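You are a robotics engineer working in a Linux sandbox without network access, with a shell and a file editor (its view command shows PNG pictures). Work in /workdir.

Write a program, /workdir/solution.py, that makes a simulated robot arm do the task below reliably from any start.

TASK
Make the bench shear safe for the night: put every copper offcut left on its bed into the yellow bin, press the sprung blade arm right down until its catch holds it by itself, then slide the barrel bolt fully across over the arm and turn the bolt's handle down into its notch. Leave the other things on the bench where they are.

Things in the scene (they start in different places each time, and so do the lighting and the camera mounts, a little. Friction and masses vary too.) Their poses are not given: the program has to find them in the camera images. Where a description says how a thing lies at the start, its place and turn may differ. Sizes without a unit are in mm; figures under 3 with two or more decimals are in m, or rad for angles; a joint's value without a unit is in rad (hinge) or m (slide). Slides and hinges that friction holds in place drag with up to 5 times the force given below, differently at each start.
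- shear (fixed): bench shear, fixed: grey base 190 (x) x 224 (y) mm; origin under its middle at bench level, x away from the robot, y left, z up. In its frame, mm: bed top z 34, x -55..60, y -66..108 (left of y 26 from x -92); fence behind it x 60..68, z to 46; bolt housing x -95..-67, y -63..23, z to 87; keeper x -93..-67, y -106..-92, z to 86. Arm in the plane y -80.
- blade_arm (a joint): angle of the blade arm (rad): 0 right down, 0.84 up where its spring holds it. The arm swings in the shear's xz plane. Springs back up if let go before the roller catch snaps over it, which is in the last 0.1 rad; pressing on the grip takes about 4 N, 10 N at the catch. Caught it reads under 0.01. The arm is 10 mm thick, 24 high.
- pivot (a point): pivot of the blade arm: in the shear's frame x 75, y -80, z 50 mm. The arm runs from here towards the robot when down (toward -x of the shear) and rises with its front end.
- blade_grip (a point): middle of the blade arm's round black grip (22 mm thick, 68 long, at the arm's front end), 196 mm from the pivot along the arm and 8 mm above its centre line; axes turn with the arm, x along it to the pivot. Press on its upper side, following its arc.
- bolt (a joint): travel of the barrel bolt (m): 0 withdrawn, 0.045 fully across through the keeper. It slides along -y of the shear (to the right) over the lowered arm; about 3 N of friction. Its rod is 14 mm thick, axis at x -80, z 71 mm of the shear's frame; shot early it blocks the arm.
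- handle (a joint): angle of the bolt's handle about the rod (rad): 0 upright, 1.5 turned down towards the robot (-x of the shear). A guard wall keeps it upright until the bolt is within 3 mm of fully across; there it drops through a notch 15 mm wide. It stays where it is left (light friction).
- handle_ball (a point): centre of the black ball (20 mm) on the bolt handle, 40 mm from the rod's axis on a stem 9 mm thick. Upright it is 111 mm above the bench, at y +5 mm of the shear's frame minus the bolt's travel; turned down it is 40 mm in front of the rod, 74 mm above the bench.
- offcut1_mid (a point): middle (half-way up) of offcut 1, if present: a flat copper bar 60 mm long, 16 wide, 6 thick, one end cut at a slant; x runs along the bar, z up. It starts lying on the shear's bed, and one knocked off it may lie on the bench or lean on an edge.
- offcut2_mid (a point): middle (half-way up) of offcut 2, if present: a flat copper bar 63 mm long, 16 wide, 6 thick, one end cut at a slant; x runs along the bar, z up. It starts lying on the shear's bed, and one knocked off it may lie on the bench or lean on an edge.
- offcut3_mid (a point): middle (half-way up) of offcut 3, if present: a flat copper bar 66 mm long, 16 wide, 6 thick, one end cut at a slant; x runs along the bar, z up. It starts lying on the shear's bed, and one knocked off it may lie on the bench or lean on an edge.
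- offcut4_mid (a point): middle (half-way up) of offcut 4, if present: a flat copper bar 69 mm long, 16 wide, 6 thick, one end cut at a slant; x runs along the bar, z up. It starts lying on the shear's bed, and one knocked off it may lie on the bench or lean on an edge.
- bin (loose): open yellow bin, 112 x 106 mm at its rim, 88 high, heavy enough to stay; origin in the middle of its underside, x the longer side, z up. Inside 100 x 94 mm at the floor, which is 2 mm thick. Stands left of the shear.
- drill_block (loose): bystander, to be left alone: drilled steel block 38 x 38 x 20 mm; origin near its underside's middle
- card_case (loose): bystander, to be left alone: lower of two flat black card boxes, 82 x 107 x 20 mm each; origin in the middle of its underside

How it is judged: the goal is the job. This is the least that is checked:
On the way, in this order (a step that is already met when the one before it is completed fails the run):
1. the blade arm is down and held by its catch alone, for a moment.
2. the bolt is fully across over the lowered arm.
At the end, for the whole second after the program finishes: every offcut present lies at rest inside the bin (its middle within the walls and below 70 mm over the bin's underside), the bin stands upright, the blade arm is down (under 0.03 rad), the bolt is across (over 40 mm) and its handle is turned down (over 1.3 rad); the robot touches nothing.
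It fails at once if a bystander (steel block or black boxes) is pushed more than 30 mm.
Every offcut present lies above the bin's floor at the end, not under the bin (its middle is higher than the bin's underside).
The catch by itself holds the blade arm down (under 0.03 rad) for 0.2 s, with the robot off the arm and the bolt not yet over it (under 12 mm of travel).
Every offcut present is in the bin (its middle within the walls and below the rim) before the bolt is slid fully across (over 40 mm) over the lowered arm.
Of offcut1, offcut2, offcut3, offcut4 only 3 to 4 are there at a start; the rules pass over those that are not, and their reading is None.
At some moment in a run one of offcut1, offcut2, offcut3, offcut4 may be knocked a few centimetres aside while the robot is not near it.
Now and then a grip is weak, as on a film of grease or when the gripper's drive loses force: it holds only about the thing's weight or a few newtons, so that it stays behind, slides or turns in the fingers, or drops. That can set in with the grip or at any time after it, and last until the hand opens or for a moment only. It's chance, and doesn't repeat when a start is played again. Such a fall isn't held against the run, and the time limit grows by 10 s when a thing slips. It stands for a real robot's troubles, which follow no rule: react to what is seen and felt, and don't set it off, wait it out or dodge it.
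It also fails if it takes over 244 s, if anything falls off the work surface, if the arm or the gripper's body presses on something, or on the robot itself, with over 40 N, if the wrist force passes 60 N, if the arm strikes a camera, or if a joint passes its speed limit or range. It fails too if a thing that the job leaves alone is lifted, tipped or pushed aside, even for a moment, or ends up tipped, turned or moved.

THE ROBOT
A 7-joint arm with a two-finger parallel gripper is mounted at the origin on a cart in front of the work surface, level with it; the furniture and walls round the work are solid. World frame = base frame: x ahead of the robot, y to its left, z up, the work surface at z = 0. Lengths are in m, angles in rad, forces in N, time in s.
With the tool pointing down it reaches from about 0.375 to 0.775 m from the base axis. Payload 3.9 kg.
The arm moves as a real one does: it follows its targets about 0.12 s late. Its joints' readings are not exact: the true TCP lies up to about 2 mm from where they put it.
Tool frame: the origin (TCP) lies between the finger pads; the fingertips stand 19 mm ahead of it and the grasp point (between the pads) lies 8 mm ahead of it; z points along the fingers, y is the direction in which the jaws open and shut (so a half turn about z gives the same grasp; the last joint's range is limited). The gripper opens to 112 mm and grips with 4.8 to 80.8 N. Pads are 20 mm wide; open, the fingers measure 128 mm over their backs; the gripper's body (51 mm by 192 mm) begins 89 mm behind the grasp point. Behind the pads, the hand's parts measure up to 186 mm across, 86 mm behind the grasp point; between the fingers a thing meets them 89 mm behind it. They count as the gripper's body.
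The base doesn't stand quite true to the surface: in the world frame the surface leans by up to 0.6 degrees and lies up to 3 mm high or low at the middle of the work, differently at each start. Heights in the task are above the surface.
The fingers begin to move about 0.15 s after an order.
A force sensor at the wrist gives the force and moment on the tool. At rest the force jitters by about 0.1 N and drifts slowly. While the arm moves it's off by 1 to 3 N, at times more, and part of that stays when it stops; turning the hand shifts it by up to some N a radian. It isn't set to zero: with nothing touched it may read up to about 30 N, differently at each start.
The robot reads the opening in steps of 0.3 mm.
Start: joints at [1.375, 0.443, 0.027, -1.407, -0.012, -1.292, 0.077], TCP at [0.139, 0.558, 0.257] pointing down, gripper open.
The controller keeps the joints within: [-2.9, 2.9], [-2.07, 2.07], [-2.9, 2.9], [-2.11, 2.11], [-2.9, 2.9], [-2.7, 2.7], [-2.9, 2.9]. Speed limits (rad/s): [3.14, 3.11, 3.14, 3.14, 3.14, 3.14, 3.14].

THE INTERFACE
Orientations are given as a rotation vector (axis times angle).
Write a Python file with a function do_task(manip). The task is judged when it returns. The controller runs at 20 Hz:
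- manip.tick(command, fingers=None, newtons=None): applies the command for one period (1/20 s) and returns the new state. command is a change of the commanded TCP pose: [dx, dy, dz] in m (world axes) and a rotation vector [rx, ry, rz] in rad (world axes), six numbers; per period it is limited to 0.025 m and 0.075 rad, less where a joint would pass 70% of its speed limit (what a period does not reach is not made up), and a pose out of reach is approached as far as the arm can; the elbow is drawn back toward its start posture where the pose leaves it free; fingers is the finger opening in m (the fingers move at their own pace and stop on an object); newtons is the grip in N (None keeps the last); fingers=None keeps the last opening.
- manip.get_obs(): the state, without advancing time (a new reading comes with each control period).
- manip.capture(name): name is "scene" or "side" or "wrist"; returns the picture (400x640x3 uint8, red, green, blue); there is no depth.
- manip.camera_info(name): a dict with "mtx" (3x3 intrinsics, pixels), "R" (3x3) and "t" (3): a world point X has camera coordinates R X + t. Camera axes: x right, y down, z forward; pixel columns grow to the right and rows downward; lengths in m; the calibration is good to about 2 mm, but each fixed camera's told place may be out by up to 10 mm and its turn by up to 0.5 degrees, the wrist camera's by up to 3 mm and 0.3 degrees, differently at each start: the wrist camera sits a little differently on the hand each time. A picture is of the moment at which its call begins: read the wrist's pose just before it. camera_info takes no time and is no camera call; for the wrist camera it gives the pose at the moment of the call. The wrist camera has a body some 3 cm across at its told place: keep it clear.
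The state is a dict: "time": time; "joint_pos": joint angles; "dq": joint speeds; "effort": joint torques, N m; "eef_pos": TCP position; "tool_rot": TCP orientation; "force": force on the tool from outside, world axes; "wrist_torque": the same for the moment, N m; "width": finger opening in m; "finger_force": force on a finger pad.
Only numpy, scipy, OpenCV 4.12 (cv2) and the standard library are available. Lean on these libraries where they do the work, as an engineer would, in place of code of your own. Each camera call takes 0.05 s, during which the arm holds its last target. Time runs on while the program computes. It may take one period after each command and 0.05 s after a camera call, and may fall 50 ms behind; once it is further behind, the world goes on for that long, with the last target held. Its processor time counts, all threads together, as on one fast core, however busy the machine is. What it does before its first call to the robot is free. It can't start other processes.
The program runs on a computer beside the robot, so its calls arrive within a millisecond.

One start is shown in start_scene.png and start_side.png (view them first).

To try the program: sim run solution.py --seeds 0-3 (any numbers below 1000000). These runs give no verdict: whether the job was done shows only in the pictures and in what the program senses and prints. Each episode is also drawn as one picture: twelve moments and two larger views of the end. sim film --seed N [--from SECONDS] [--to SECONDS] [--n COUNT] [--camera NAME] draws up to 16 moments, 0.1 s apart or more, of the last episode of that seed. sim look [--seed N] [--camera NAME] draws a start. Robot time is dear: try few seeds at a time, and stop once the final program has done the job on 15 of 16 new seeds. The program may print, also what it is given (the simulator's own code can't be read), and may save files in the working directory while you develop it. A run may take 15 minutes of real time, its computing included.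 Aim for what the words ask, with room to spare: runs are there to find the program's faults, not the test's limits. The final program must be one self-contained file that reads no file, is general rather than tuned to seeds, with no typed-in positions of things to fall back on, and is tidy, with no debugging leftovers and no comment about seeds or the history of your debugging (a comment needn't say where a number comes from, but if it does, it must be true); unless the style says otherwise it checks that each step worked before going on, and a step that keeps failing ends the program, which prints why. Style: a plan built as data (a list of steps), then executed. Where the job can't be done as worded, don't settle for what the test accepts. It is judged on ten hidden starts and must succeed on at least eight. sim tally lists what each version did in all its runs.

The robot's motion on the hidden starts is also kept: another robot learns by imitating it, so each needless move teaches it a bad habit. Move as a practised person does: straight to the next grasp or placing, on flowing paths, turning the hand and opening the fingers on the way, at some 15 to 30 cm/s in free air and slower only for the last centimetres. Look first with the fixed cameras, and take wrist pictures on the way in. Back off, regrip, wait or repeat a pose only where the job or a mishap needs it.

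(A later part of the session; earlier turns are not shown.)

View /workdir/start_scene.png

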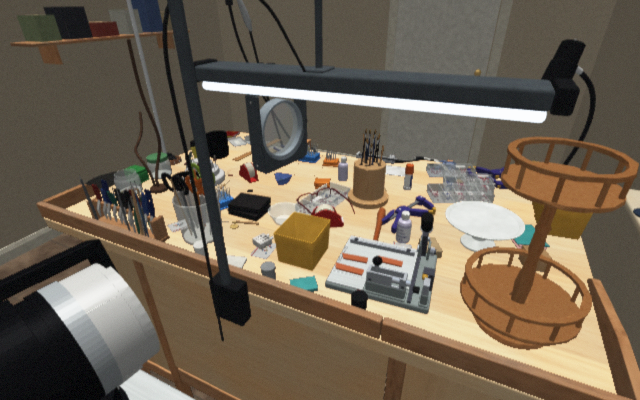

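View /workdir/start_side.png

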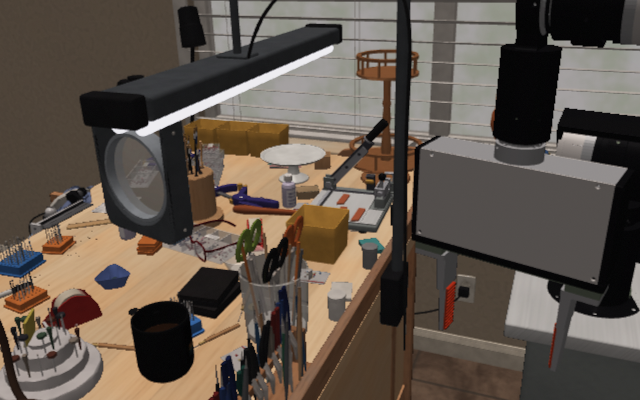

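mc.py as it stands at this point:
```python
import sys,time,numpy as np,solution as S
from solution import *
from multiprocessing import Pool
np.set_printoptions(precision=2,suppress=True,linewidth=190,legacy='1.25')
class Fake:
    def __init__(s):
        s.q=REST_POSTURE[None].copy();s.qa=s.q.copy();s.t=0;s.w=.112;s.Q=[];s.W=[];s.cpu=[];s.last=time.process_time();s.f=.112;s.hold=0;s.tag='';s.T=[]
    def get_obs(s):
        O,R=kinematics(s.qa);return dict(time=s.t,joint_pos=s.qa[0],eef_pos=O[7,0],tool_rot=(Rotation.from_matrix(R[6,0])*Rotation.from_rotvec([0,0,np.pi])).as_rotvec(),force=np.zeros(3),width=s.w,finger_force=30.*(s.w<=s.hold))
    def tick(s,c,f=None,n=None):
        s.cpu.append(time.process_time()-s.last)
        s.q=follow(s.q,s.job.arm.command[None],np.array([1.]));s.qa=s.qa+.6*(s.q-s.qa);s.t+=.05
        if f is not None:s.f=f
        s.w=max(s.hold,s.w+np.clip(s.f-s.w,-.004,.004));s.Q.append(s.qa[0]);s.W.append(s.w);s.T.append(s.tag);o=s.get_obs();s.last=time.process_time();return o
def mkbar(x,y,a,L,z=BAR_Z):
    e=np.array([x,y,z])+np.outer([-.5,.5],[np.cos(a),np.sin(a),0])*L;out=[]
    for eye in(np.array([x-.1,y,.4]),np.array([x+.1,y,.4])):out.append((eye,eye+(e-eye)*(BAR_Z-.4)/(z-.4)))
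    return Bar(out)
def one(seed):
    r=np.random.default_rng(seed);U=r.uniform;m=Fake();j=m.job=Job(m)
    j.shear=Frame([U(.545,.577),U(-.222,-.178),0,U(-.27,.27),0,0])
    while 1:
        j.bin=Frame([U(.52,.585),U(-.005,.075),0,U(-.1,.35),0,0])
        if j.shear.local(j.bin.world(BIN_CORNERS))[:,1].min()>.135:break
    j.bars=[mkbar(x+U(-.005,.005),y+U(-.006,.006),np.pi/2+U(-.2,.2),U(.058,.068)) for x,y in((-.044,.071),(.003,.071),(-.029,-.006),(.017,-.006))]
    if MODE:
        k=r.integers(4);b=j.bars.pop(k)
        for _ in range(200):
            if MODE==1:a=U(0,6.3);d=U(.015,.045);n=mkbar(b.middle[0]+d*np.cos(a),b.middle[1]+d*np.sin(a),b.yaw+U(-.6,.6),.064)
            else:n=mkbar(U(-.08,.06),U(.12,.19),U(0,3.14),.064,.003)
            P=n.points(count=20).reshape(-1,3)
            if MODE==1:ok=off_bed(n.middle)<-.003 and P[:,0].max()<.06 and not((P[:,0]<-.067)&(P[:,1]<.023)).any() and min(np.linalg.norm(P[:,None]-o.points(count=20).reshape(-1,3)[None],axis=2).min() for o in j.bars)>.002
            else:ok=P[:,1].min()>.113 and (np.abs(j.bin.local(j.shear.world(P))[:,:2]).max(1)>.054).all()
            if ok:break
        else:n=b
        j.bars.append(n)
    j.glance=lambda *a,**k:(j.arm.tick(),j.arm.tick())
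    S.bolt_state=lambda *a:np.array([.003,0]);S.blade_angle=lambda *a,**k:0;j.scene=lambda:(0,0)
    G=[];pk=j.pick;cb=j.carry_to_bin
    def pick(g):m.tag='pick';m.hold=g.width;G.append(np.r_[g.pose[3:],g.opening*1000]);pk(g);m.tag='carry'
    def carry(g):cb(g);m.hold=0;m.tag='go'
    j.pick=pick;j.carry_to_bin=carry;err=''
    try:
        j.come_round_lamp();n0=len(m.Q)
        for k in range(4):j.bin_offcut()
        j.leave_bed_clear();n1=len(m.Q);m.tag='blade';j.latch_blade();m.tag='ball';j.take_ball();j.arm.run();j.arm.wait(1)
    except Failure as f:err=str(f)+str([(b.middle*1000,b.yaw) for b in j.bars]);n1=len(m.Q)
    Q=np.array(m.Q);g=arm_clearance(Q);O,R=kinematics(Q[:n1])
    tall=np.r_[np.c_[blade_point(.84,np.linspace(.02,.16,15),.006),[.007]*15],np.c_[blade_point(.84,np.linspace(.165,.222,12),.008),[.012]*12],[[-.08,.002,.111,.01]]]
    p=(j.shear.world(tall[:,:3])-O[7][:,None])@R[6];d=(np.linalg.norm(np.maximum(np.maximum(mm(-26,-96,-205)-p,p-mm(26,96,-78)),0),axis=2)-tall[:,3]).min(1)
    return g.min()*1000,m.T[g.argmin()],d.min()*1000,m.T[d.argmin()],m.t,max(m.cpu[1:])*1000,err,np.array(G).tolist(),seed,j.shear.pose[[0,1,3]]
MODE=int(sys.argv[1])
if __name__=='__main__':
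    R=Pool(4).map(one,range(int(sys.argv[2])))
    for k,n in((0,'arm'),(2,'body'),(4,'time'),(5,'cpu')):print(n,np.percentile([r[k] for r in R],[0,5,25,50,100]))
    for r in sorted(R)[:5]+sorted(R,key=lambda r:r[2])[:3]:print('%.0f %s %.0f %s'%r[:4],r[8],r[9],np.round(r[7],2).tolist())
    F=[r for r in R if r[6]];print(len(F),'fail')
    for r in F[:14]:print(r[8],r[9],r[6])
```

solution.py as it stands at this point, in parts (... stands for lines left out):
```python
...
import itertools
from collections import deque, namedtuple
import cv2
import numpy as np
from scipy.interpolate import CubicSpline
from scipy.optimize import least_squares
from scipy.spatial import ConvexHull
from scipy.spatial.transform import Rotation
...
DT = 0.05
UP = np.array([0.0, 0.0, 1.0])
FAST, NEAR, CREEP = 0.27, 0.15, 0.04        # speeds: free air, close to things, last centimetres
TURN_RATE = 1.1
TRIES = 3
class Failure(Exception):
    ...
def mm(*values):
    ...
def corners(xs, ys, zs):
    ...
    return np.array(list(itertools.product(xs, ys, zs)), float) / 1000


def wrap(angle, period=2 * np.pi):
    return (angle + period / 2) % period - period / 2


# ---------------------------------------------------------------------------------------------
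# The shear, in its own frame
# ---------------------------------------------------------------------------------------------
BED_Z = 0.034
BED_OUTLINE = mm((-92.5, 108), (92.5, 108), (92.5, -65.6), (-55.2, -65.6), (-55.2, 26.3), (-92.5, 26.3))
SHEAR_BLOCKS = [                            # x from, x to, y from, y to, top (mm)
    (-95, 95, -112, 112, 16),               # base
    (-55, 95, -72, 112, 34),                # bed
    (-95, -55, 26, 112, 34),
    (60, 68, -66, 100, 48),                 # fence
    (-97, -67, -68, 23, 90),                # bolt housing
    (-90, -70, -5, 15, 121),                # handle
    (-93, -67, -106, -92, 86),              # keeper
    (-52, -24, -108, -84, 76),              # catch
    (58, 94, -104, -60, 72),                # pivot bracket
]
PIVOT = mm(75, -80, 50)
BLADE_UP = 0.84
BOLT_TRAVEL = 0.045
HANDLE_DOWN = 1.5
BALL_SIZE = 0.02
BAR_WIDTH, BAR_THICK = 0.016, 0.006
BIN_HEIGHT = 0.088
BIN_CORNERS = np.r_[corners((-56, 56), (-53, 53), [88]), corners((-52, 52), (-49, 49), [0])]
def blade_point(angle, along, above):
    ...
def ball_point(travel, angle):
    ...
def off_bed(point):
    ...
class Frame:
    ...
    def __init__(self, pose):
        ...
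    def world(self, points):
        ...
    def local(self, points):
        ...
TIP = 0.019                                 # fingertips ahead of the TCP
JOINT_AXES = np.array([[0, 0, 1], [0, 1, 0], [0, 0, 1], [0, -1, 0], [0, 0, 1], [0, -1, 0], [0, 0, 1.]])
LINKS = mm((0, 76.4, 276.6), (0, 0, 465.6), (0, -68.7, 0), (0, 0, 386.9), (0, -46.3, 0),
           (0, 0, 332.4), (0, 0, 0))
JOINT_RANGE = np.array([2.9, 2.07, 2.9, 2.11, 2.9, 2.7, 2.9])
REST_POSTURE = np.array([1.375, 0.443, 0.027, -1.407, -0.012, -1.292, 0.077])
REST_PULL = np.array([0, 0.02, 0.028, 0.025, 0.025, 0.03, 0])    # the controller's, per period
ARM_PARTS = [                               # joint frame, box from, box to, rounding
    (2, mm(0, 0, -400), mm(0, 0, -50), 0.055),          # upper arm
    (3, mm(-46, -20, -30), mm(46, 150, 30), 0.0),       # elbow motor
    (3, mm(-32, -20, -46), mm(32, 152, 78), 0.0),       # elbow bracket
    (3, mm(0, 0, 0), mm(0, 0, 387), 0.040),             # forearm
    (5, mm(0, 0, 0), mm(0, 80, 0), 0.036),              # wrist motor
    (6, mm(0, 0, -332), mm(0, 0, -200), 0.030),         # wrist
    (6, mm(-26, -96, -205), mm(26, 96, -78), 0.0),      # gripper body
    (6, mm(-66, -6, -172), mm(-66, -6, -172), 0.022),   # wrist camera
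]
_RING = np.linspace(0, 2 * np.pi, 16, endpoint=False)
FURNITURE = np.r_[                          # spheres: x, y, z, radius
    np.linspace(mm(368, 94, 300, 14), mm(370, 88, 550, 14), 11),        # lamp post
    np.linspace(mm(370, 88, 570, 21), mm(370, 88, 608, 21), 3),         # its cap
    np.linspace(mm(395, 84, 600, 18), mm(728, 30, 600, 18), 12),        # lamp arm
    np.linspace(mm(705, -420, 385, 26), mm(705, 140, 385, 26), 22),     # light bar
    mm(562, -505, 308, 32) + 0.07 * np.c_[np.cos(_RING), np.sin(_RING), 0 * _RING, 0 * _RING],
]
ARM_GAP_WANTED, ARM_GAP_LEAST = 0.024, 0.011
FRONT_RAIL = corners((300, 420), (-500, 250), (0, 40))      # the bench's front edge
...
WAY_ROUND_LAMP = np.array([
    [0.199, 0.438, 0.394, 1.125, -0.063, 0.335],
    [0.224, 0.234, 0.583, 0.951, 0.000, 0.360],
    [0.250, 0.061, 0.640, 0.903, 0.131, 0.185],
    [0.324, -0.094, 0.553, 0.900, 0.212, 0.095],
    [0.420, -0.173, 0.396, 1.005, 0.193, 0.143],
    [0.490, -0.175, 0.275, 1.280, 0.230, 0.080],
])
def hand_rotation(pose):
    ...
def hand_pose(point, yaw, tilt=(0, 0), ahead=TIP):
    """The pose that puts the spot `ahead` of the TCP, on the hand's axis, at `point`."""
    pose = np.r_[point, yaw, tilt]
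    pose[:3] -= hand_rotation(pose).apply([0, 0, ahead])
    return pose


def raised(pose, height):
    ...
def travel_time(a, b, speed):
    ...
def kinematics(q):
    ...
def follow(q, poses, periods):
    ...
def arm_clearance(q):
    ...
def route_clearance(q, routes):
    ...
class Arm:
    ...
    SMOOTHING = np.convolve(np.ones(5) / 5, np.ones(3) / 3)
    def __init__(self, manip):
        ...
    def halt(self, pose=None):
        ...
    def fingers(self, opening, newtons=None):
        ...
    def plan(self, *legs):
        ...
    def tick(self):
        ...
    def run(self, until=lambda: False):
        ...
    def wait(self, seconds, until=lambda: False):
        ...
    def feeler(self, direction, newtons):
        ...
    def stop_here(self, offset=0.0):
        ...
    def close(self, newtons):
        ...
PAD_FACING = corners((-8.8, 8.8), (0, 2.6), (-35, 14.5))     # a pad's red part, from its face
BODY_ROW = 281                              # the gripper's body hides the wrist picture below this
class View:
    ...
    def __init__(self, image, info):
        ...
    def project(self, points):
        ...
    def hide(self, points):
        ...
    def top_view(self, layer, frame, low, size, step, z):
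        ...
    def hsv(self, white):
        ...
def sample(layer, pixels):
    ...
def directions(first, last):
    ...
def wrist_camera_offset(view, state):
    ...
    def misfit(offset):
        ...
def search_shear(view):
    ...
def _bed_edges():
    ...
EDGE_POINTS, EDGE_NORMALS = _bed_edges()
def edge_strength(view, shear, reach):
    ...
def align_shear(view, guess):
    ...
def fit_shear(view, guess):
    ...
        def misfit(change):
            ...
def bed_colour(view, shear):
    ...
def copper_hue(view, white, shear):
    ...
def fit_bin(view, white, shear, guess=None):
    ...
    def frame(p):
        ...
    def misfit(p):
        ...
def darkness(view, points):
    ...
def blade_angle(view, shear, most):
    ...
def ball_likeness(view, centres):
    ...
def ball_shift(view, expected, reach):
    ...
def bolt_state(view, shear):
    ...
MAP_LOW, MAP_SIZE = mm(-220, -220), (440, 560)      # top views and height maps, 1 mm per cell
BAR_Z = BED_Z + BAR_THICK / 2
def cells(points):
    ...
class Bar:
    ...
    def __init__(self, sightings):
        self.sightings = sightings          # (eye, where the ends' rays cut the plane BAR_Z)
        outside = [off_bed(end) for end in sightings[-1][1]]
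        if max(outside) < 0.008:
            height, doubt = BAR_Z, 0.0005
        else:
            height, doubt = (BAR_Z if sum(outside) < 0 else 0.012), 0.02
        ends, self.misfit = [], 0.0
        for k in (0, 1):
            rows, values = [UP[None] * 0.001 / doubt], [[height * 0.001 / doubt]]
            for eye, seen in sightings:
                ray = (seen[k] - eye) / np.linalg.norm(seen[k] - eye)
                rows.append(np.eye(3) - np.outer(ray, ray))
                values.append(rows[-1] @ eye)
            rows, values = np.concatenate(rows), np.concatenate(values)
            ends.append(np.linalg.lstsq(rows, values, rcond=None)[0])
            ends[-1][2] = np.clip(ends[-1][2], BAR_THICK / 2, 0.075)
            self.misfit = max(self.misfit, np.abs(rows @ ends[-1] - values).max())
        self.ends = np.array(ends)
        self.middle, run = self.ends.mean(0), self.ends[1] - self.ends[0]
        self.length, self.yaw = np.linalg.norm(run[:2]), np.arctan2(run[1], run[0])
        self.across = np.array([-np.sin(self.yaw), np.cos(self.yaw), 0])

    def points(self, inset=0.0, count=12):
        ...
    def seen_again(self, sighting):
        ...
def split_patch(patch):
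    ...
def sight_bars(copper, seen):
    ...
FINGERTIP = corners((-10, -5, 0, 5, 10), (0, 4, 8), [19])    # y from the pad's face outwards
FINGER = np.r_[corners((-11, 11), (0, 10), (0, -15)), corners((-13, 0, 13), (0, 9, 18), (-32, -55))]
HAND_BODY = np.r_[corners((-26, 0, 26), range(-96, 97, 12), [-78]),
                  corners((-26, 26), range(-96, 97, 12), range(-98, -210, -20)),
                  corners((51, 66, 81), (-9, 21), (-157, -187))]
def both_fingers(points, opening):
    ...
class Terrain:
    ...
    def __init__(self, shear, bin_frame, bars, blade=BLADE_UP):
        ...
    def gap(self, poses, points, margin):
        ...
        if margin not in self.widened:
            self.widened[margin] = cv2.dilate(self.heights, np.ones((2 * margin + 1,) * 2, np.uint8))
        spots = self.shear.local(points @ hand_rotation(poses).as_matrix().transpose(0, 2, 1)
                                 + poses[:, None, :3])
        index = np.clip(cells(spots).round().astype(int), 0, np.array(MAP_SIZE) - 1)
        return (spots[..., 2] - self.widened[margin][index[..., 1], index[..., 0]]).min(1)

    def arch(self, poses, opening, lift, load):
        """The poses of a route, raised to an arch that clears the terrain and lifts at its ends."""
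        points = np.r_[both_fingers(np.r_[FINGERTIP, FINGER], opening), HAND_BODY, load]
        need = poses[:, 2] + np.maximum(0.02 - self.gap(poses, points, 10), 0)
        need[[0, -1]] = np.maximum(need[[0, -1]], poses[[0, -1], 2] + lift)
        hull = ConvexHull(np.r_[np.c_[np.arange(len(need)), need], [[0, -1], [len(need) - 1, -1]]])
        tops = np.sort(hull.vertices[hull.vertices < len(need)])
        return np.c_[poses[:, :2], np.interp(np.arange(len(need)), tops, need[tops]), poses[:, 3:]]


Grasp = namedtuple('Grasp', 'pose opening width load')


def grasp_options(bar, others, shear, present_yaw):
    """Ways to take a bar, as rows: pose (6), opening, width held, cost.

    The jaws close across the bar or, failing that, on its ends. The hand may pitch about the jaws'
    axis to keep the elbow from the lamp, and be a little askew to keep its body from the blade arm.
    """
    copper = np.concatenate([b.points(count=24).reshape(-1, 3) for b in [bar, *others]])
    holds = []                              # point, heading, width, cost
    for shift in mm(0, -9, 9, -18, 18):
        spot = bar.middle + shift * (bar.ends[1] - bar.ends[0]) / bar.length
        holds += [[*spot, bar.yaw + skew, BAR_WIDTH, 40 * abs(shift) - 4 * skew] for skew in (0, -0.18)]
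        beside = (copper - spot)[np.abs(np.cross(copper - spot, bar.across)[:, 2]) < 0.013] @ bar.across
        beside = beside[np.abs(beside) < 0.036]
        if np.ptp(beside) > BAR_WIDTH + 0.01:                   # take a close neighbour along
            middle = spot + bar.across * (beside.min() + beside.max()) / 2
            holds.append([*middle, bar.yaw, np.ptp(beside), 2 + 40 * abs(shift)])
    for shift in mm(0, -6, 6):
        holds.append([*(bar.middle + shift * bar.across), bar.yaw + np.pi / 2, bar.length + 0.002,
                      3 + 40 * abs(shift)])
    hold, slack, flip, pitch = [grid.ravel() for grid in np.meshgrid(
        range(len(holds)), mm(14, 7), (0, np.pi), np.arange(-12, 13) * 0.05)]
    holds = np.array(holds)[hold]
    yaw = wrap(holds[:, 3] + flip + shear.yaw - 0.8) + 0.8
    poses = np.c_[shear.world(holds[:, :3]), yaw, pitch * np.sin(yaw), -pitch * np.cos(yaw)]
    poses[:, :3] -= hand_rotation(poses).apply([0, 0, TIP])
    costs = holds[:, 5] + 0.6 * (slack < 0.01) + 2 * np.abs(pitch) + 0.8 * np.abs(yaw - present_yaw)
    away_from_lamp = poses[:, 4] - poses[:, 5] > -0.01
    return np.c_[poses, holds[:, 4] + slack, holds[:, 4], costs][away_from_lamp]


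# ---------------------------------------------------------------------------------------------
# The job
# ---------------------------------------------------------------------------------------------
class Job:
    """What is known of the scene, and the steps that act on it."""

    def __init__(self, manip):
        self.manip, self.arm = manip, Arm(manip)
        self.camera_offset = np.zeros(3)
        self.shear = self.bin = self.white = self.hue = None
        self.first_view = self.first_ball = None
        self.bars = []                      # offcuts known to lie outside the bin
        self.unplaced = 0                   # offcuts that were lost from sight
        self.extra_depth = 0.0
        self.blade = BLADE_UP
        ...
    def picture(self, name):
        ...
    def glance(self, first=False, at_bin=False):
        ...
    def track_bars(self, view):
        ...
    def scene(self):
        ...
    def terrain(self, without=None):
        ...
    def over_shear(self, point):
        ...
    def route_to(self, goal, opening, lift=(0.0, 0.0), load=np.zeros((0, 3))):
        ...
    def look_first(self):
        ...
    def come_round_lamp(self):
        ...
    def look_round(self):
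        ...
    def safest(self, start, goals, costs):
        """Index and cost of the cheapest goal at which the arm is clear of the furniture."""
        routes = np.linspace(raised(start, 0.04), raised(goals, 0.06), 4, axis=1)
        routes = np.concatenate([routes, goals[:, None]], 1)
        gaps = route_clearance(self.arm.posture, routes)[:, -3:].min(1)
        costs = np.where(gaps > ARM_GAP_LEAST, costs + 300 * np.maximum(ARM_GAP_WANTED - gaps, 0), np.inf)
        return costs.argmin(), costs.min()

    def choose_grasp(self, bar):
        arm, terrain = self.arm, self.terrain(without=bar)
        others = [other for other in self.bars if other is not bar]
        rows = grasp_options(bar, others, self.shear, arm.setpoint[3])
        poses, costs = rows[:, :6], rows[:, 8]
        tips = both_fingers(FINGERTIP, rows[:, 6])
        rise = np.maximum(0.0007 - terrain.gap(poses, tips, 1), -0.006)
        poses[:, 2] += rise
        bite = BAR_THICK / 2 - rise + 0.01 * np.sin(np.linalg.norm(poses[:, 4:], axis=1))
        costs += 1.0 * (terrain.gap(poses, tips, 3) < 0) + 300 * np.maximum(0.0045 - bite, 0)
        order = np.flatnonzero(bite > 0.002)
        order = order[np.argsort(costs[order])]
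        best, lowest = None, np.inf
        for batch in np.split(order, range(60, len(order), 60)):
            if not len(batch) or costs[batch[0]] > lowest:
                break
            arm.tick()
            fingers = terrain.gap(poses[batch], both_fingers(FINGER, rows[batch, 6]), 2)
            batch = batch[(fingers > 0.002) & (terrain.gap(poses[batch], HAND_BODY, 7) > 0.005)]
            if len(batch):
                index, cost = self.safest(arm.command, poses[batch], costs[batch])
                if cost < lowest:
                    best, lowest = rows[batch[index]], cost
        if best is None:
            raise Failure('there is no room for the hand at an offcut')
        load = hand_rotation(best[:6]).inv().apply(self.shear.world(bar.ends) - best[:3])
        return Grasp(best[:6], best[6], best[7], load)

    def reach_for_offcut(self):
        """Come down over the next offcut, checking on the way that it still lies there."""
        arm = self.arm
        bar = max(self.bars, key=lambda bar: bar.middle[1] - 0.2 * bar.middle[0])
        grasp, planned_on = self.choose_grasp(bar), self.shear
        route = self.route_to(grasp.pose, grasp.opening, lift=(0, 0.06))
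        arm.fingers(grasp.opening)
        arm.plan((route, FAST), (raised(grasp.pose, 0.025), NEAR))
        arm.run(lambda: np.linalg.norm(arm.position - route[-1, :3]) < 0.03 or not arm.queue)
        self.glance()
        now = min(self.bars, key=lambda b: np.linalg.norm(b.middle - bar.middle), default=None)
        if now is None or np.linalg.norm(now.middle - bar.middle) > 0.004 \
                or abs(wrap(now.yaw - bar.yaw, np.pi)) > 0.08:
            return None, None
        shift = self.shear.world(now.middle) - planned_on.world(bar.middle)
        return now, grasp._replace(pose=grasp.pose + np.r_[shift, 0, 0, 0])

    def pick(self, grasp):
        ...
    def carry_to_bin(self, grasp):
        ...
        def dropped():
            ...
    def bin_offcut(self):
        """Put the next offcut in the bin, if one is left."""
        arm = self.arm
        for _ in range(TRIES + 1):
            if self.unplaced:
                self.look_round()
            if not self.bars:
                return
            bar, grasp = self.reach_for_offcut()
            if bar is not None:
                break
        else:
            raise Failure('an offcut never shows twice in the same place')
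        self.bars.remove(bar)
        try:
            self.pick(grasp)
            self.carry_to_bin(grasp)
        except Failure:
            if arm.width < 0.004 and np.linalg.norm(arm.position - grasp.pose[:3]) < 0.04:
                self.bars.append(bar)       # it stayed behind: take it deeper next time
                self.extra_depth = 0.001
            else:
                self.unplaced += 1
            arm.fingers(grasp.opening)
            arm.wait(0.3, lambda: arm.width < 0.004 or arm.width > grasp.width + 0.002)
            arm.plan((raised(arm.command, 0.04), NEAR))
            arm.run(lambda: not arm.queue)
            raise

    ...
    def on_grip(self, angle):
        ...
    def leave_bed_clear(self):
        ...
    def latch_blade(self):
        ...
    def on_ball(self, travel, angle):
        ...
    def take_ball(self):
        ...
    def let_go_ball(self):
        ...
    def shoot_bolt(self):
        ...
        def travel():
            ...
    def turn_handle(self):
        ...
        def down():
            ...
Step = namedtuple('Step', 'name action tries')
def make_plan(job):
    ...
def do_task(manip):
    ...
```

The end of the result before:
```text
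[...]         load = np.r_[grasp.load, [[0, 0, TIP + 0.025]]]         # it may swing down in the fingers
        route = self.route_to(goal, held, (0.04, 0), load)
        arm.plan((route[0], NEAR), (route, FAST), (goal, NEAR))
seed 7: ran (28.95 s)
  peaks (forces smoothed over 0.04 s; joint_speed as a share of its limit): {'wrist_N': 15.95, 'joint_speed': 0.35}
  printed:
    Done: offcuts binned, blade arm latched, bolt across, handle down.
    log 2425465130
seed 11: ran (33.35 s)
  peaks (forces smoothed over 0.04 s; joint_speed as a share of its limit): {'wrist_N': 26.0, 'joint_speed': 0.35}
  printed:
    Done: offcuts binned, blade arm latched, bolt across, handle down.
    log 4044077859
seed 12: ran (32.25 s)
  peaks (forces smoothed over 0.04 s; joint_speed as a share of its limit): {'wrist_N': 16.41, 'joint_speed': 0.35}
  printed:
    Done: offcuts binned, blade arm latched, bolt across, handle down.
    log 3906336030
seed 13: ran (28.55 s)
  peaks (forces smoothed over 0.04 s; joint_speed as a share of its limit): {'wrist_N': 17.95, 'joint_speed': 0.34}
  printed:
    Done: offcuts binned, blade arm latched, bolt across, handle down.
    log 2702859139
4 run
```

```bash
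cd /workdir && ls -t pics | head; cat an.py
```

View /workdir/start_scene.png

```text
film_55_13.png
film_55_12.png
film_55_11.png
film_55_7.png
film_51_10.png
film_51_9.png
film_51_8.png
film_51_7.png
film_51_6.png
film_51_5.png
import sys,pickle,numpy as np,cv2
from solution import *
np.set_printoptions(precision=1,suppress=True,linewidth=190,legacy='1.25')
L,P,EV=pickle.load(open('logs/%s.pkl'%sys.argv[1],'rb'))
T=np.array([o['time'] for _,o,_ in L]);Q=np.array([o['joint_pos'] for _,o,_ in L]);g=arm_clearance(Q)
print('min clear',g.min(),T[g.argmin()],'gaps',[(round(T[i],1),round(d,2)) for i,d in enumerate(np.diff(T)) if d>.11])
if len(sys.argv)==2:
  for e in EV:
    if e[0]=='glance':print('   %.1f glance'%e[1],e[3].pose*1000,e[8],[(b.middle*1000).round().tolist() for b in e[5]])
    else:print(e[0],'%.2f %.2f'%e[1:3],e[9]*[1000,100],e[10],(np.r_[e[11][0].pose,e[11][0].opening]*1000) if e[11] else '')
  I=[p[2][...,::-1].copy() for p in P[2:]]
  for im,p in zip(I,P[2:]):cv2.putText(im,'%.1f'%p[3]['time'],(5,390),0,1,(0,255,0),2)
  while len(I)%4:I.append(I[0]*0)
  cv2.imwrite('d/a.png',cv2.resize(np.vstack([np.hstack(I[i:i+4]) for i in range(0,len(I),4)]),None,fx=.75,fy=.75,interpolation=cv2.INTER_AREA))
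else:
  a,b=map(float,sys.argv[2:4]);st=int(sys.argv[4]) if len(sys.argv)>4 else 1
  f0=None
  for (c,o,arg),gg in list(zip(L,g))[::st]:
    if a<=o['time']<=b:
        sh=[e for e in EV if e[2]<=o['time']][-1][3]
        if f0 is None:f0=o['force']
        tip=o['eef_pos']+Rotation.from_rotvec(o['tool_rot']).apply([0,0,TIP])
        print('%.2f'%o['time'],sh.local(tip)*1000,'err',(c[:3]-o['eef_pos'])@sh.rot*1000,'F',(o['force']-f0)@sh.rot,'w %.1f ff %.1f cl %d'%(o['width']*1000,o['finger_force'],gg*1000))
```

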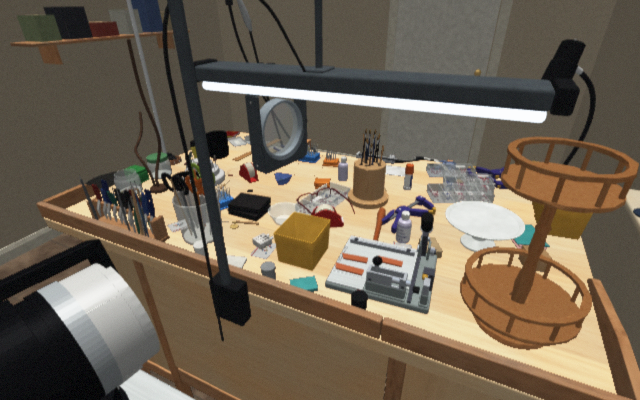

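View /workdir/pics/film_55_7.png

```bash
cd /workdir && for i in 2425465130 4044077859 3906336030 2702859139; do python3 an.py $i | grep -v glance; done
```

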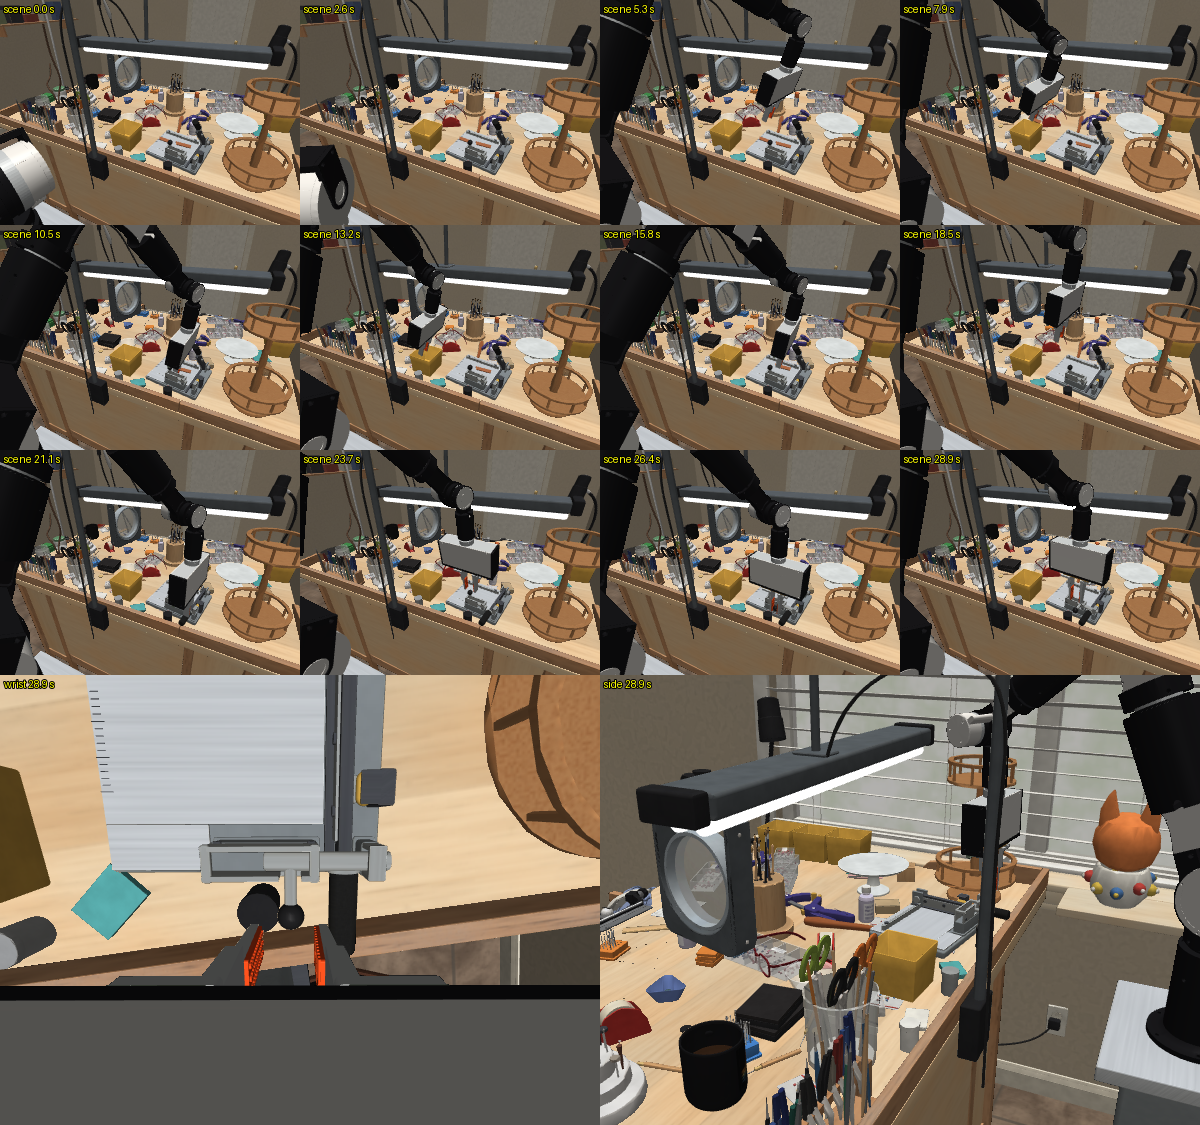

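```text
min clear 0.013581022805228642 26.8 gaps []
look_first 0.00 0.10 [0. 0.] 0.84 
choose_grasp 4.55 4.60 [1.5 0. ] 0.84 
pick 5.70 6.80 [1.5 0. ] 0.84 [ 583.  -113.1   55.9 1437.5  346.9  -46.5   30. ]
carry_to_bin 6.80 8.50 [1.5 0. ] 0.84 
choose_grasp 8.50 8.60 [1.5 0. ] 0.84 
pick 10.00 10.95 [1.5 0. ] 0.84 [ 534.9 -180.4   54.5 1534.8  149.9   -5.4   23. ]
carry_to_bin 10.95 12.85 [1.5 0. ] 0.84 
choose_grasp 12.85 12.90 [1.5 0. ] 0.84 
pick 14.35 15.40 [1.5 0. ] 0.84 [ 583.4 -181.6   54.6 1587.2  150.     2.5   30. ]
carry_to_bin 15.40 17.35 [1.5 0. ] 0.84 
leave_bed_clear 17.35 19.05 [1.5 0. ] 0.84 
latch_blade 19.05 21.65 [1.5 0. ] 0.0 
take_ball 21.65 24.20 [1.5 0. ] 0.0 
shoot_bolt 21.65 25.30 [45.4  0. ] 0.0 
let_go_ball 26.70 27.65 [ 45. 150.] 0.0 
turn_handle 25.30 27.65 [ 45. 150.] 0.0 
min clear 0.01625751116742832 5.85 gaps []
look_first 0.00 0.10 [0. 0.] 0.84 
choose_grasp 4.55 4.60 [3. 0.] 0.84 
pick 5.65 6.75 [3. 0.] 0.84 [ 530.  -132.9   50.3 1213.2  234.2  -87.5   30. ]
carry_to_bin 6.75 8.45 [3. 0.] 0.84 
choose_grasp 8.45 8.50 [3. 0.] 0.84 
pick 9.70 10.75 [3. 0.] 0.84 [ 580.6 -136.1   50.9 1350.7  244.   -54.6   30. ]
carry_to_bin 10.75 12.50 [3. 0.] 0.84 
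choose_grasp 12.50 12.55 [3. 0.] 0.84 
pick 14.00 14.95 [3. 0.] 0.84 [ 525.  -207.3   50.9 1425.1   98.9  -14.5   23. ]
carry_to_bin 14.95 16.95 [3. 0.] 0.84 
choose_grasp 16.95 17.00 [3. 0.] 0.84 
pick 18.55 19.60 [3. 0.] 0.84 [ 575.2 -222.3   50.5 1332.7   97.2  -23.6   30. ]
carry_to_bin 19.60 21.65 [3. 0.] 0.84 
leave_bed_clear 21.65 23.40 [3. 0.] 0.84 
latch_blade 23.40 25.95 [3. 0.] 0.02 
take_ball 25.95 28.55 [3. 0.] 0.02 
shoot_bolt 25.95 29.80 [45.7  0. ] 0.02 
let_go_ball 31.10 32.05 [ 45. 150.] 0.02 
turn_handle 29.80 32.05 [ 45. 150.] 0.02 
min clear 0.018062815756818205 30.1 gaps []
look_first 0.00 0.10 [0. 0.] 0.84 
choose_grasp 4.55 4.65 [0. 0.] 0.84 
pick 5.65 6.75 [0. 0.] 0.84 [ 525.2  -96.8   57.4 1315.2  338.6  -88.5   30. ]
carry_to_bin 6.75 8.35 [0. 0.] 0.84 
choose_grasp 8.35 8.40 [0. 0.] 0.84 
pick 9.50 10.55 [0. 0.] 0.84 [ 572.4 -116.5   56.1 1289.6  288.2  -83.2   30. ]
carry_to_bin 10.55 12.10 [0. 0.] 0.84 
choose_grasp 12.10 12.15 [0. 0.] 0.84 
pick 13.45 14.50 [0. 0.] 0.84 [ 527.1 -189.6   55.1 1409.8   98.7  -16.    30. ]
carry_to_bin 14.50 16.35 [0. 0.] 0.84 
choose_grasp 16.35 16.40 [0. 0.] 0.84 
pick 17.75 18.80 [0. 0.] 0.84 [ 577.2 -193.8   55.5 1399.2  147.8  -25.6   30. ]
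carry_to_bin 18.80 20.65 [0. 0.] 0.84 
leave_bed_clear 20.65 22.20 [0. 0.] 0.84 
latch_blade 22.20 24.85 [0. 0.] 0.0 
take_ball 24.85 27.40 [0. 0.] 0.0 
shoot_bolt 24.85 28.70 [45.4  0. ] 0.0 
let_go_ball 30.00 30.95 [ 45. 150.] 0.0 
turn_handle 28.70 30.95 [ 45. 150.] 0.0 
min clear 0.016221063172972016 26.45 gaps []
look_first 0.00 0.10 [0. 0.] 0.84 
choose_grasp 4.55 4.60 [1.5 0. ] 0.84 
pick 5.65 6.75 [1.5 0. ] 0.84 [ 530.5 -109.3   54.8 1420.2  296.6  -45.    30. ]
carry_to_bin 6.75 8.40 [1.5 0. ] 0.84 
choose_grasp 8.40 8.50 [1.5 0. ] 0.84 
pick 9.75 10.85 [1.5 0. ] 0.84 [ 580.2 -146.4   54.5 1543.2  349.9   -9.7   30. ]
carry_to_bin 10.85 12.55 [1.5 0. ] 0.84 
choose_grasp 12.55 12.60 [1.5 0. ] 0.84 
pick 13.95 15.00 [1.5 0. ] 0.84 [ 588.1 -196.8   54.  1287.4  144.   -41.9   30. ]
carry_to_bin 15.00 16.95 [1.5 0. ] 0.84 
leave_bed_clear 16.95 18.60 [1.5 0. ] 0.84 
latch_blade 18.60 21.25 [1.5 0. ] 0.0 
take_ball 21.25 23.80 [1.5 0. ] 0.0 
shoot_bolt 21.25 25.00 [44.9  0. ] 0.0 
let_go_ball 26.30 27.25 [ 45. 150.] 0.0 
turn_handle 25.00 27.25 [ 45. 150.] 0.0
```

```bash
cd /workdir && cat > e1.py <<'EOF'
exec(open('ed.py').read())
between("def grasp_options(", "# ---------------------------------------------------------------------------------------------\n# The job", '''def grasp_options(bar, others, shear, present_yaw):
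    """Ways to take a bar: hand poses, openings, widths held and costs.

    The jaws close across the bar or, failing that, on its ends. The hand may pitch about the jaws'
    axis to keep the elbow from the lamp, and be a little askew to keep its body from the blade arm.
    """
    copper = np.concatenate([b.points(count=24).reshape(-1, 3) for b in [bar, *others]])
    holds = []                              # point, heading, width, cost
    for shift in mm(0, -9, 9, -18, 18, -25, 25):
        spot, cost = bar.middle + shift * bar.along, 40 * abs(shift) + (abs(shift) > 0.02)
        holds += [[*spot, bar.yaw + skew, BAR_WIDTH, cost - 4 * skew] for skew in (0, -0.18)]
        beside = (copper - spot)[np.abs((copper - spot) @ bar.along) < 0.013] @ bar.across
        beside = beside[np.abs(beside) < 0.036]
        if np.ptp(beside) > BAR_WIDTH + 0.01:                   # take a close neighbour along
            middle = spot + bar.across * (beside.min() + beside.max()) / 2
            holds.append([*middle, bar.yaw, np.ptp(beside), 2 + cost])
    for shift in mm(0, -6, 6):
        holds.append([*(bar.middle + shift * bar.across), bar.yaw + np.pi / 2, bar.length + 0.002,
                      3 + 40 * abs(shift)])
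    hold, slack, flip, pitch = [grid.ravel() for grid in np.meshgrid(
        range(len(holds)), mm(14, 7), (0, np.pi), np.arange(-12, 13) * 0.05)]
    holds = np.array(holds)[hold]
    yaw = wrap(holds[:, 3] + flip + shear.yaw - 0.8) + 0.8
    poses = hand_pose(shear.world(holds[:, :3]), yaw, np.c_[pitch * np.sin(yaw), -pitch * np.cos(yaw)])
    costs = holds[:, 5] + 0.6 * (slack < 0.01) + 2 * np.abs(pitch) + 0.8 * np.abs(yaw - present_yaw)
    keep = poses[:, 4] - poses[:, 5] > -0.11                    # never lean far towards the lamp
    return poses[keep], (holds[:, 4] + slack)[keep], holds[keep, 4], costs[keep]


def press_options(bar, shear):
    """Ways to set the closed fingertips on top of a bar: hand poses and costs."""
    along, across, turn, *tilt = [grid.ravel() for grid in np.meshgrid(
        mm(0, -12, 12, -24, 24), mm(0, -6, 6), (0, 0.8, np.pi / 2), np.arange(-1, 6) * 0.1,
        np.arange(-3, 3) * 0.1)]
    spots = bar.middle + np.outer(along, bar.along) + np.outer(across, bar.across)
    poses = hand_pose(shear.world(spots + BAR_THICK / 2 * UP), shear.yaw + turn, np.transpose(tilt))
    return poses, 40 * np.abs(along) + 150 * np.abs(across) + 3 * np.hypot(*tilt) - 0.5 * turn


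''')
rep('''    pose = np.r_[point, yaw, tilt]
    pose[:3] -= hand_rotation(pose).apply([0, 0, ahead])
''','''    pose = np.concatenate([point, np.expand_dims(yaw, -1), tilt], -1)
    pose[..., :3] -= hand_rotation(pose).apply([0, 0, ahead])
''')
rep('''        self.across = np.array([-np.sin(self.yaw), np.cos(self.yaw), 0])
''','''        self.along = run / np.linalg.norm(run)
        self.across = np.array([-np.sin(self.yaw), np.cos(self.yaw), 0])
''')
rep('''    def arch(self''','''    def way_out(self, bar):
        """The shift (in the world) that takes a bar furthest from walls and edges."""
        level = np.abs(self.heights - (bar.ends[:, 2].min() - BAR_THICK / 2)) < 0.004
        room = cv2.distanceTransform(level.astype(np.uint8), cv2.DIST_L2, 3)
        shifts = corners(range(-30, 31, 6), range(-30, 31, 6), [0])
        rooms = sample(room, cells(bar.points().reshape(-1, 3) + shifts[:, None]))
        halfway = sample(room, cells(bar.points().reshape(-1, 3) + shifts[:, None] / 2))
        score = rooms.min(1) + halfway.min(1) + 0.2 * rooms.mean(1) - 150 * np.linalg.norm(shifts, axis=1)
        return self.shear.rot @ shifts[score.argmax()]

    def arch(self''')
between("    def choose_grasp(", "        route = self.route_to(grasp.pose", '''    def cheapest_free(self, terrain, poses, openings, costs):
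        """Index of the cheapest pose that has room for fingers, hand and arm; None if none has."""
        order = np.argsort(costs)[:np.isfinite(costs).sum()]
        best, lowest = None, np.inf
        for batch in np.split(order, range(60, len(order), 60)):
            if not len(batch) or costs[batch[0]] > lowest:
                break
            self.arm.tick()
            fingers = terrain.gap(poses[batch], both_fingers(FINGER, openings[batch]), 2)
            batch = batch[(fingers > 0.002) & (terrain.gap(poses[batch], HAND_BODY, 7) > 0.005)]
            if len(batch):
                index, cost = self.safest(self.arm.command, poses[batch], costs[batch])
                if cost < lowest:
                    best, lowest = batch[index], cost
        return best

    def choose_grasp(self, bar):
        terrain, others = self.terrain(without=bar), [b for b in self.bars if b is not bar]
        poses, openings, widths, costs = grasp_options(bar, others, self.shear, self.arm.setpoint[3])
        tips = both_fingers(FINGERTIP, openings)
        rise = np.maximum(0.0007 - terrain.gap(poses, tips, 1), -0.006)
        poses[:, 2] += rise
        bite = BAR_THICK / 2 - rise + 0.01 * np.sin(np.linalg.norm(poses[:, 4:], axis=1))
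        costs += 1.0 * (terrain.gap(poses, tips, 3) < 0) + 300 * np.maximum(0.0045 - bite, 0)
        best = self.cheapest_free(terrain, poses, openings, np.where(bite > 0.002, costs, np.inf))
        if best is None:
            return None
        load = hand_rotation(poses[best]).inv().apply(self.shear.world(bar.ends) - poses[best, :3])
        return Grasp(poses[best], openings[best], widths[best], load)

    def drag_clear(self, bar):
        """Press the closed fingertips on an offcut that is too hemmed in to grasp, and pull it out."""
        arm, terrain = self.arm, self.terrain(without=bar)
        poses, costs = press_options(bar, self.shear)
        poses[:, 2] += 0.007 * np.linalg.norm(poses[:, 4:], axis=1)     # an edge touches first
        costs[terrain.gap(poses, both_fingers(FINGERTIP, 0.0), 2) < 0.002] = np.inf
        best = self.cheapest_free(terrain, poses, 0 * costs, costs)
        if best is None:
            raise Failure('there is no room for the hand at an offcut')
        goal, shift = poses[best], np.r_[terrain.way_out(bar), 0, 0, 0]
        arm.fingers(0.0, 30)
        arm.plan((self.route_to(goal, 0.03, lift=(0, 0.05)), FAST), (raised(goal, 0.01), NEAR),
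                 (raised(goal, -0.008), 0.02))
        arm.run(lambda: arm.position[2] < goal[2] + 0.012)
        arm.run(arm.feeler(UP, 3))
        arm.stop_here(-0.001 * UP)
        arm.plan((arm.setpoint + shift, CREEP))
        start = arm.force.copy()
        arm.run(lambda: np.linalg.norm(arm.force - start) > 20)
        arm.stop_here()
        arm.plan((raised(arm.setpoint, 0.04), NEAR))
        arm.run(lambda: not arm.queue)
        self.bars.remove(bar)
        self.unplaced += 1

    def reach_for_offcut(self):
        """Come down over the next offcut, checking on the way that it still lies there."""
        arm, planned_on = self.arm, self.shear
        for bar in sorted(self.bars, key=lambda bar: 0.2 * bar.middle[0] - bar.middle[1]):
            grasp = self.choose_grasp(bar)
            if grasp:
                break
        else:
            self.drag_clear(bar)
            return None, None
''')
rep("raise Failure('an offcut never shows twice in the same place')","raise Failure('an offcut does not come to lie where the hand can take it')")
save()
EOF
python3 e1.py && cat ed.py && python3 - <<'EOF'
s=open('/workdir/mc.py').read()
s=s.replace("    j.pick=pick;","""    dc=j.drag_clear
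    def drag(b):
        m.tag='drag';sh=j.terrain(without=b).way_out(b)@j.shear.rot;dc(b);j.unplaced=0;j.bars.append(mkbar(*(b.middle+sh)[:2],b.yaw,b.length,b.middle[2]));G.append(np.r_[sh*1000,-1]);m.tag='go'
    j.drag_clear=drag
    j.pick=pick;""")
s=s.replace("print(len(F),'fail')","print(len(F),'fail',sum(any(g[3]<0 for g in r[7]) for r in R),'drag')").replace("print(r[8],r[9],r[6])","print(r[8],r[9],r[6],[np.round(g[:2]) for g in r[7] if g[3]<0][:3])")
open('/workdir/mc.py','w').write(s)
EOF
export OMP_NUM_THREADS=1 OPENBLAS_NUM_THREADS=1; python3 mc.py 1 160; python3 mc.py 2 160
```

```text
s=open('solution.py').read()
def rep(a,b):
    global s
    assert a in s,a
    s=s.replace(a,b)
def between(a,b,new):
    global s
    i=s.index(a);j=s.index(b,i);s=s[:i]+new+s[j:]
def save():open('solution.py','w').write(s)
arm [-14.18   5.86  17.13  20.02  24.88]
body [-6.88 -2.14  6.45  9.61 13.22]
time [25.3  25.65 26.25 26.78 32.95]
cpu [23.63 25.16 27.53 34.33 46.23]
-14 go 10 carry 110 [ 0.57 -0.2   0.11] [[1.52, 0.25, -0.01, 30.0], [1.51, 0.3, -0.02, 30.0], [1.66, 0.1, 0.01, 30.0], [1.79, 0.0, 0.0, 30.0]]
-6 go 6 carry 122 [ 0.57 -0.21 -0.07] [[1.67, 0.2, 0.02, 30.0], [1.56, 0.3, -0.0, 30.0], [1.4, 0.1, -0.02, 30.0], [1.77, 0.0, 0.0, 30.0]]
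-0 drag 7 drag 66 [ 0.57 -0.19 -0.23] [[1.32, 0.34, -0.09, 30.0], [1.2, 0.28, -0.11, 30.0], [1.2, 0.09, -0.04, 23.0], [12.0, 30.0, 0.0, -1.0], [0.91, 0.12, -0.09, 30.0]]
3 carry 11 carry 82 [ 0.58 -0.18 -0.15] [[1.42, 0.35, -0.05, 30.0], [1.38, 0.34, -0.07, 30.0], [1.52, 0.15, -0.01, 23.0], [1.23, 0.09, -0.03, 30.0]]
3 drag -1 drag 125 [ 0.57 -0.2  -0.06] [[1.6, 0.3, 0.01, 30.0], [1.33, 0.29, -0.07, 30.0], [1.62, 0.1, 0.0, 23.0], [-12.0, 30.0, 0.0, -1.0], [1.74, 0.1, 0.02, 30.0]]
7 drag -7 drag 39 [ 0.56 -0.2  -0.2 ] [[1.55, 0.3, -0.01, 30.0], [1.26, 0.29, -0.09, 30.0], [1.52, 0.05, -0.0, 30.0], [30.0, 30.0, 0.0, -1.0], [1.01, 0.13, -0.08, 30.0]]
8 drag -6 drag 32 [ 0.55 -0.2  -0.07] [[1.46, 0.25, -0.03, 30.0], [1.54, 0.3, -0.01, 30.0], [1.55, 0.1, -0.0, 30.0], [30.0, 30.0, 0.0, -1.0], [1.01, 0.13, -0.08, 30.0]]
5 drag -6 drag 157 [ 0.55 -0.18 -0.06] [[1.34, 0.29, -0.07, 30.0], [1.7, 0.35, 0.04, 30.0], [1.47, 0.15, -0.02, 30.0], [30.0, 30.0, 0.0, -1.0], [1.44, 0.1, -0.01, 30.0]]
0 fail 29 drag
arm [-57.52 -48.04   5.62  17.13  24.72]
body [ 4.51  5.89  9.66 11.46 76.27]
time [ 7.2  25.48 26.79 27.5  45.7 ]
cpu [19.1  27.65 32.51 39.62 86.99]
-58  9 carry 141 [ 0.57 -0.18 -0.27] [[-0.9, -0.35, -0.28, 30.0], [1.5, 0.15, -0.01, 30.0], [1.19, 0.14, -0.06, 30.0], [1.16, 0.14, -0.06, 30.0]]
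-53 go 11 carry 15 [ 0.57 -0.19 -0.08] [[1.51, 0.35, -0.02, 30.0], [-0.77, -0.28, -0.29, 30.0], [1.44, 0.0, 0.0, 23.0], [1.42, 0.1, -0.02, 30.0]]
-52 drag 6 carry 157 [ 0.55 -0.18 -0.06] [[1.34, 0.29, -0.07, 30.0], [1.7, 0.35, 0.04, 30.0], [1.47, 0.15, -0.02, 30.0], [30.0, 30.0, 0.0, -1.0], [30.0, 30.0, 0.0, -1.0], [30.0, 30.0, 0.0, -1.0], [30.0, 30.0, 0.0, -1.0]]
-51 pick 11 carry 156 [ 0.55 -0.22 -0.22] [[1.24, 0.24, -0.08, 30.0], [1.2, 0.23, -0.09, 30.0], [1.31, 0.05, -0.01, 23.0], [30.0, 0.0, 0.0, -1.0], [-0.86, -0.38, -0.32, 30.0]]
-50 pick 11 carry 23 [ 0.57 -0.19 -0.2 ] [[1.46, 0.3, -0.03, 30.0], [1.39, 0.15, -0.03, 30.0], [1.18, 0.14, -0.06, 30.0], [30.0, -6.0, 0.0, -1.0], [30.0, 24.0, 0.0, -1.0], [30.0, 30.0, 0.0, -1.0], [-0.34, -0.18, -0.52, 30.0]]
22 go 5 carry 73 [ 0.56 -0.21 -0.12] [[2.61, -0.03, -0.04, 30.0], [1.58, 0.35, 0.0, 23.0], [1.43, 0.3, -0.04, 30.0], [1.44, 0.1, -0.01, 30.0]]
21 pick 5 carry 78 [ 0.56 -0.18  0.01] [[1.27, 0.05, -0.01, 30.0], [1.61, 0.3, 0.01, 30.0], [1.67, 0.35, 0.03, 30.0], [1.75, 0.1, 0.02, 30.0]]
22 pick 5 carry 18 [ 0.56 -0.19 -0.12] [[1.79, 0.49, 0.11, 30.0], [1.44, 0.35, -0.04, 30.0], [1.62, 0.35, 0.02, 30.0], [1.55, 0.15, -0.0, 30.0]]
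50 fail 57 drag
1 [ 0.56 -0.18 -0.19] an offcut does not come to lie where the hand can take it[(array([115.77, 175.38,   3.89]), 0.5043909737726808)] [array([30.,  6.]), array([30.,  6.]), array([30., 12.])]
2 [ 0.55 -0.21  0.17] the arm cannot reach the bin past the lamp[(array([-47.12,  65.66,  37.  ]), 1.480784073957311), (array([ 3.62, 66.8 , 37.  ]), 1.5438486431168117), (array([15.92, -9.75, 37.  ]), 1.5091805930235898)] []
11 [ 0.55 -0.2   0.05] an offcut does not come to lie where the hand can take it[(array([166.2 , 201.2 ,   3.89]), 0.10384077218909923)] [array([30., 12.]), array([30.,  6.]), array([30., 18.])]
12 [ 0.55 -0.18 -0.17] there is no room for the hand at an offcut[(array([119.04, 218.09,   3.72]), 0.4218242497565471)] [array([30., 24.]), array([30., 30.]), array([30., 30.])]
16 [ 0.56 -0.2  -0.22] there is no room for the hand at an offcut[(array([111.72, 238.95,   3.72]), 2.1330961852509356)] [array([24., 30.]), array([30., 30.]), array([30., 30.])]
19 [ 0.56 -0.18 -0.12] an offcut does not come to lie where the hand can take it[(array([153.28, 204.14,   3.89]), 0.40551186963431246)] [array([24., -0.]), array([30., 12.]), array([30., 12.])]
20 [ 0.55 -0.2  -0.2 ] an offcut does not come to lie where the hand can take it[(array([-14.56, 140.8 ,   3.89]), 2.883789655580845)] [array([0., 0.]), array([0., 0.]), array([0., 0.])]
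25 [ 0.55 -0.22 -0.15] an offcut does not come to lie where the hand can take it[(array([ 14.11, 137.15,   3.89]), 2.626787900799685)] [array([0., 0.]), array([0., 0.]), array([0., 0.])]
26 [ 0.56 -0.21 -0.23] there is no room for the hand at an offcut[(array([140.48, 228.55,   3.72]), 0.5026995908614302)] [array([30., 12.]), array([30., 12.]), array([30., 18.])]
29 [ 0.55 -0.2   0.01] an offcut does not come to lie where the hand can take it[(array([ 12.18, 130.55,   3.89]), 2.9678296532155333)] [array([-0., -6.]), array([0., 0.]), array([0., 0.])]
30 [ 0.55 -0.2  -0.22] an offcut does not come to lie where the hand can take it[(array([157.15, 228.41,   3.89]), 0.38137191287677247)] [array([12., 30.]), array([30., 18.]), array([30., 12.])]
39 [ 0.56 -0.2  -0.2 ] there is no room for the hand at an offcut[(array([118.08, 227.78,   3.72]), 0.5441950695300557)] [array([30., 24.]), array([30., 18.]), array([30., 30.])]
41 [ 0.58 -0.19 -0.2 ] there is no room for the hand at an offcut[(array([127.25, 218.79,   3.72]), 0.7155819022748632)] [array([30., -0.]), array([30., 18.]), array([30., 18.])]
43 [ 0.57 -0.22 -0.26] there is no room for the hand at an offcut[(array([142.  , 231.85,   3.72]), 0.10600967840492838)] [array([ 30., -12.]), array([30., 24.]), array([30., 30.])]
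/workdir/solution.py:924: RuntimeWarning: invalid value encountered in multiply
  best = self.cheapest_free(terrain, poses, 0 * costs, costs)
/workdir/solution.py:924: RuntimeWarning: invalid value encountered in multiply
  best = self.cheapest_free(terrain, poses, 0 * costs, costs)
/workdir/solution.py:924: RuntimeWarning: invalid value encountered in multiply
  best = self.cheapest_free(terrain, poses, 0 * costs, costs)
/workdir/solution.py:924: RuntimeWarning: invalid value encountered in multiply
  best = self.cheapest_free(terrain, poses, 0 * costs, costs)
/workdir/solution.py:924: RuntimeWarning: invalid value encountered in multiply
  best = self.cheapest_free(terrain, poses, 0 * costs, costs)
/workdir/solution.py:924: RuntimeWarning: invalid value encountered in multiply
  best = self.cheapest_free(terrain, poses, 0 * costs, costs)
/workdir/solution.py:924: RuntimeWarning: invalid value encountered in multiply
  best = self.cheapest_free(terrain, poses, 0 * costs, costs)
/workdir/solution.py:924: RuntimeWarning: invalid value encountered in multiply
  best = self.cheapest_free(terrain, poses, 0 * costs, costs)
```

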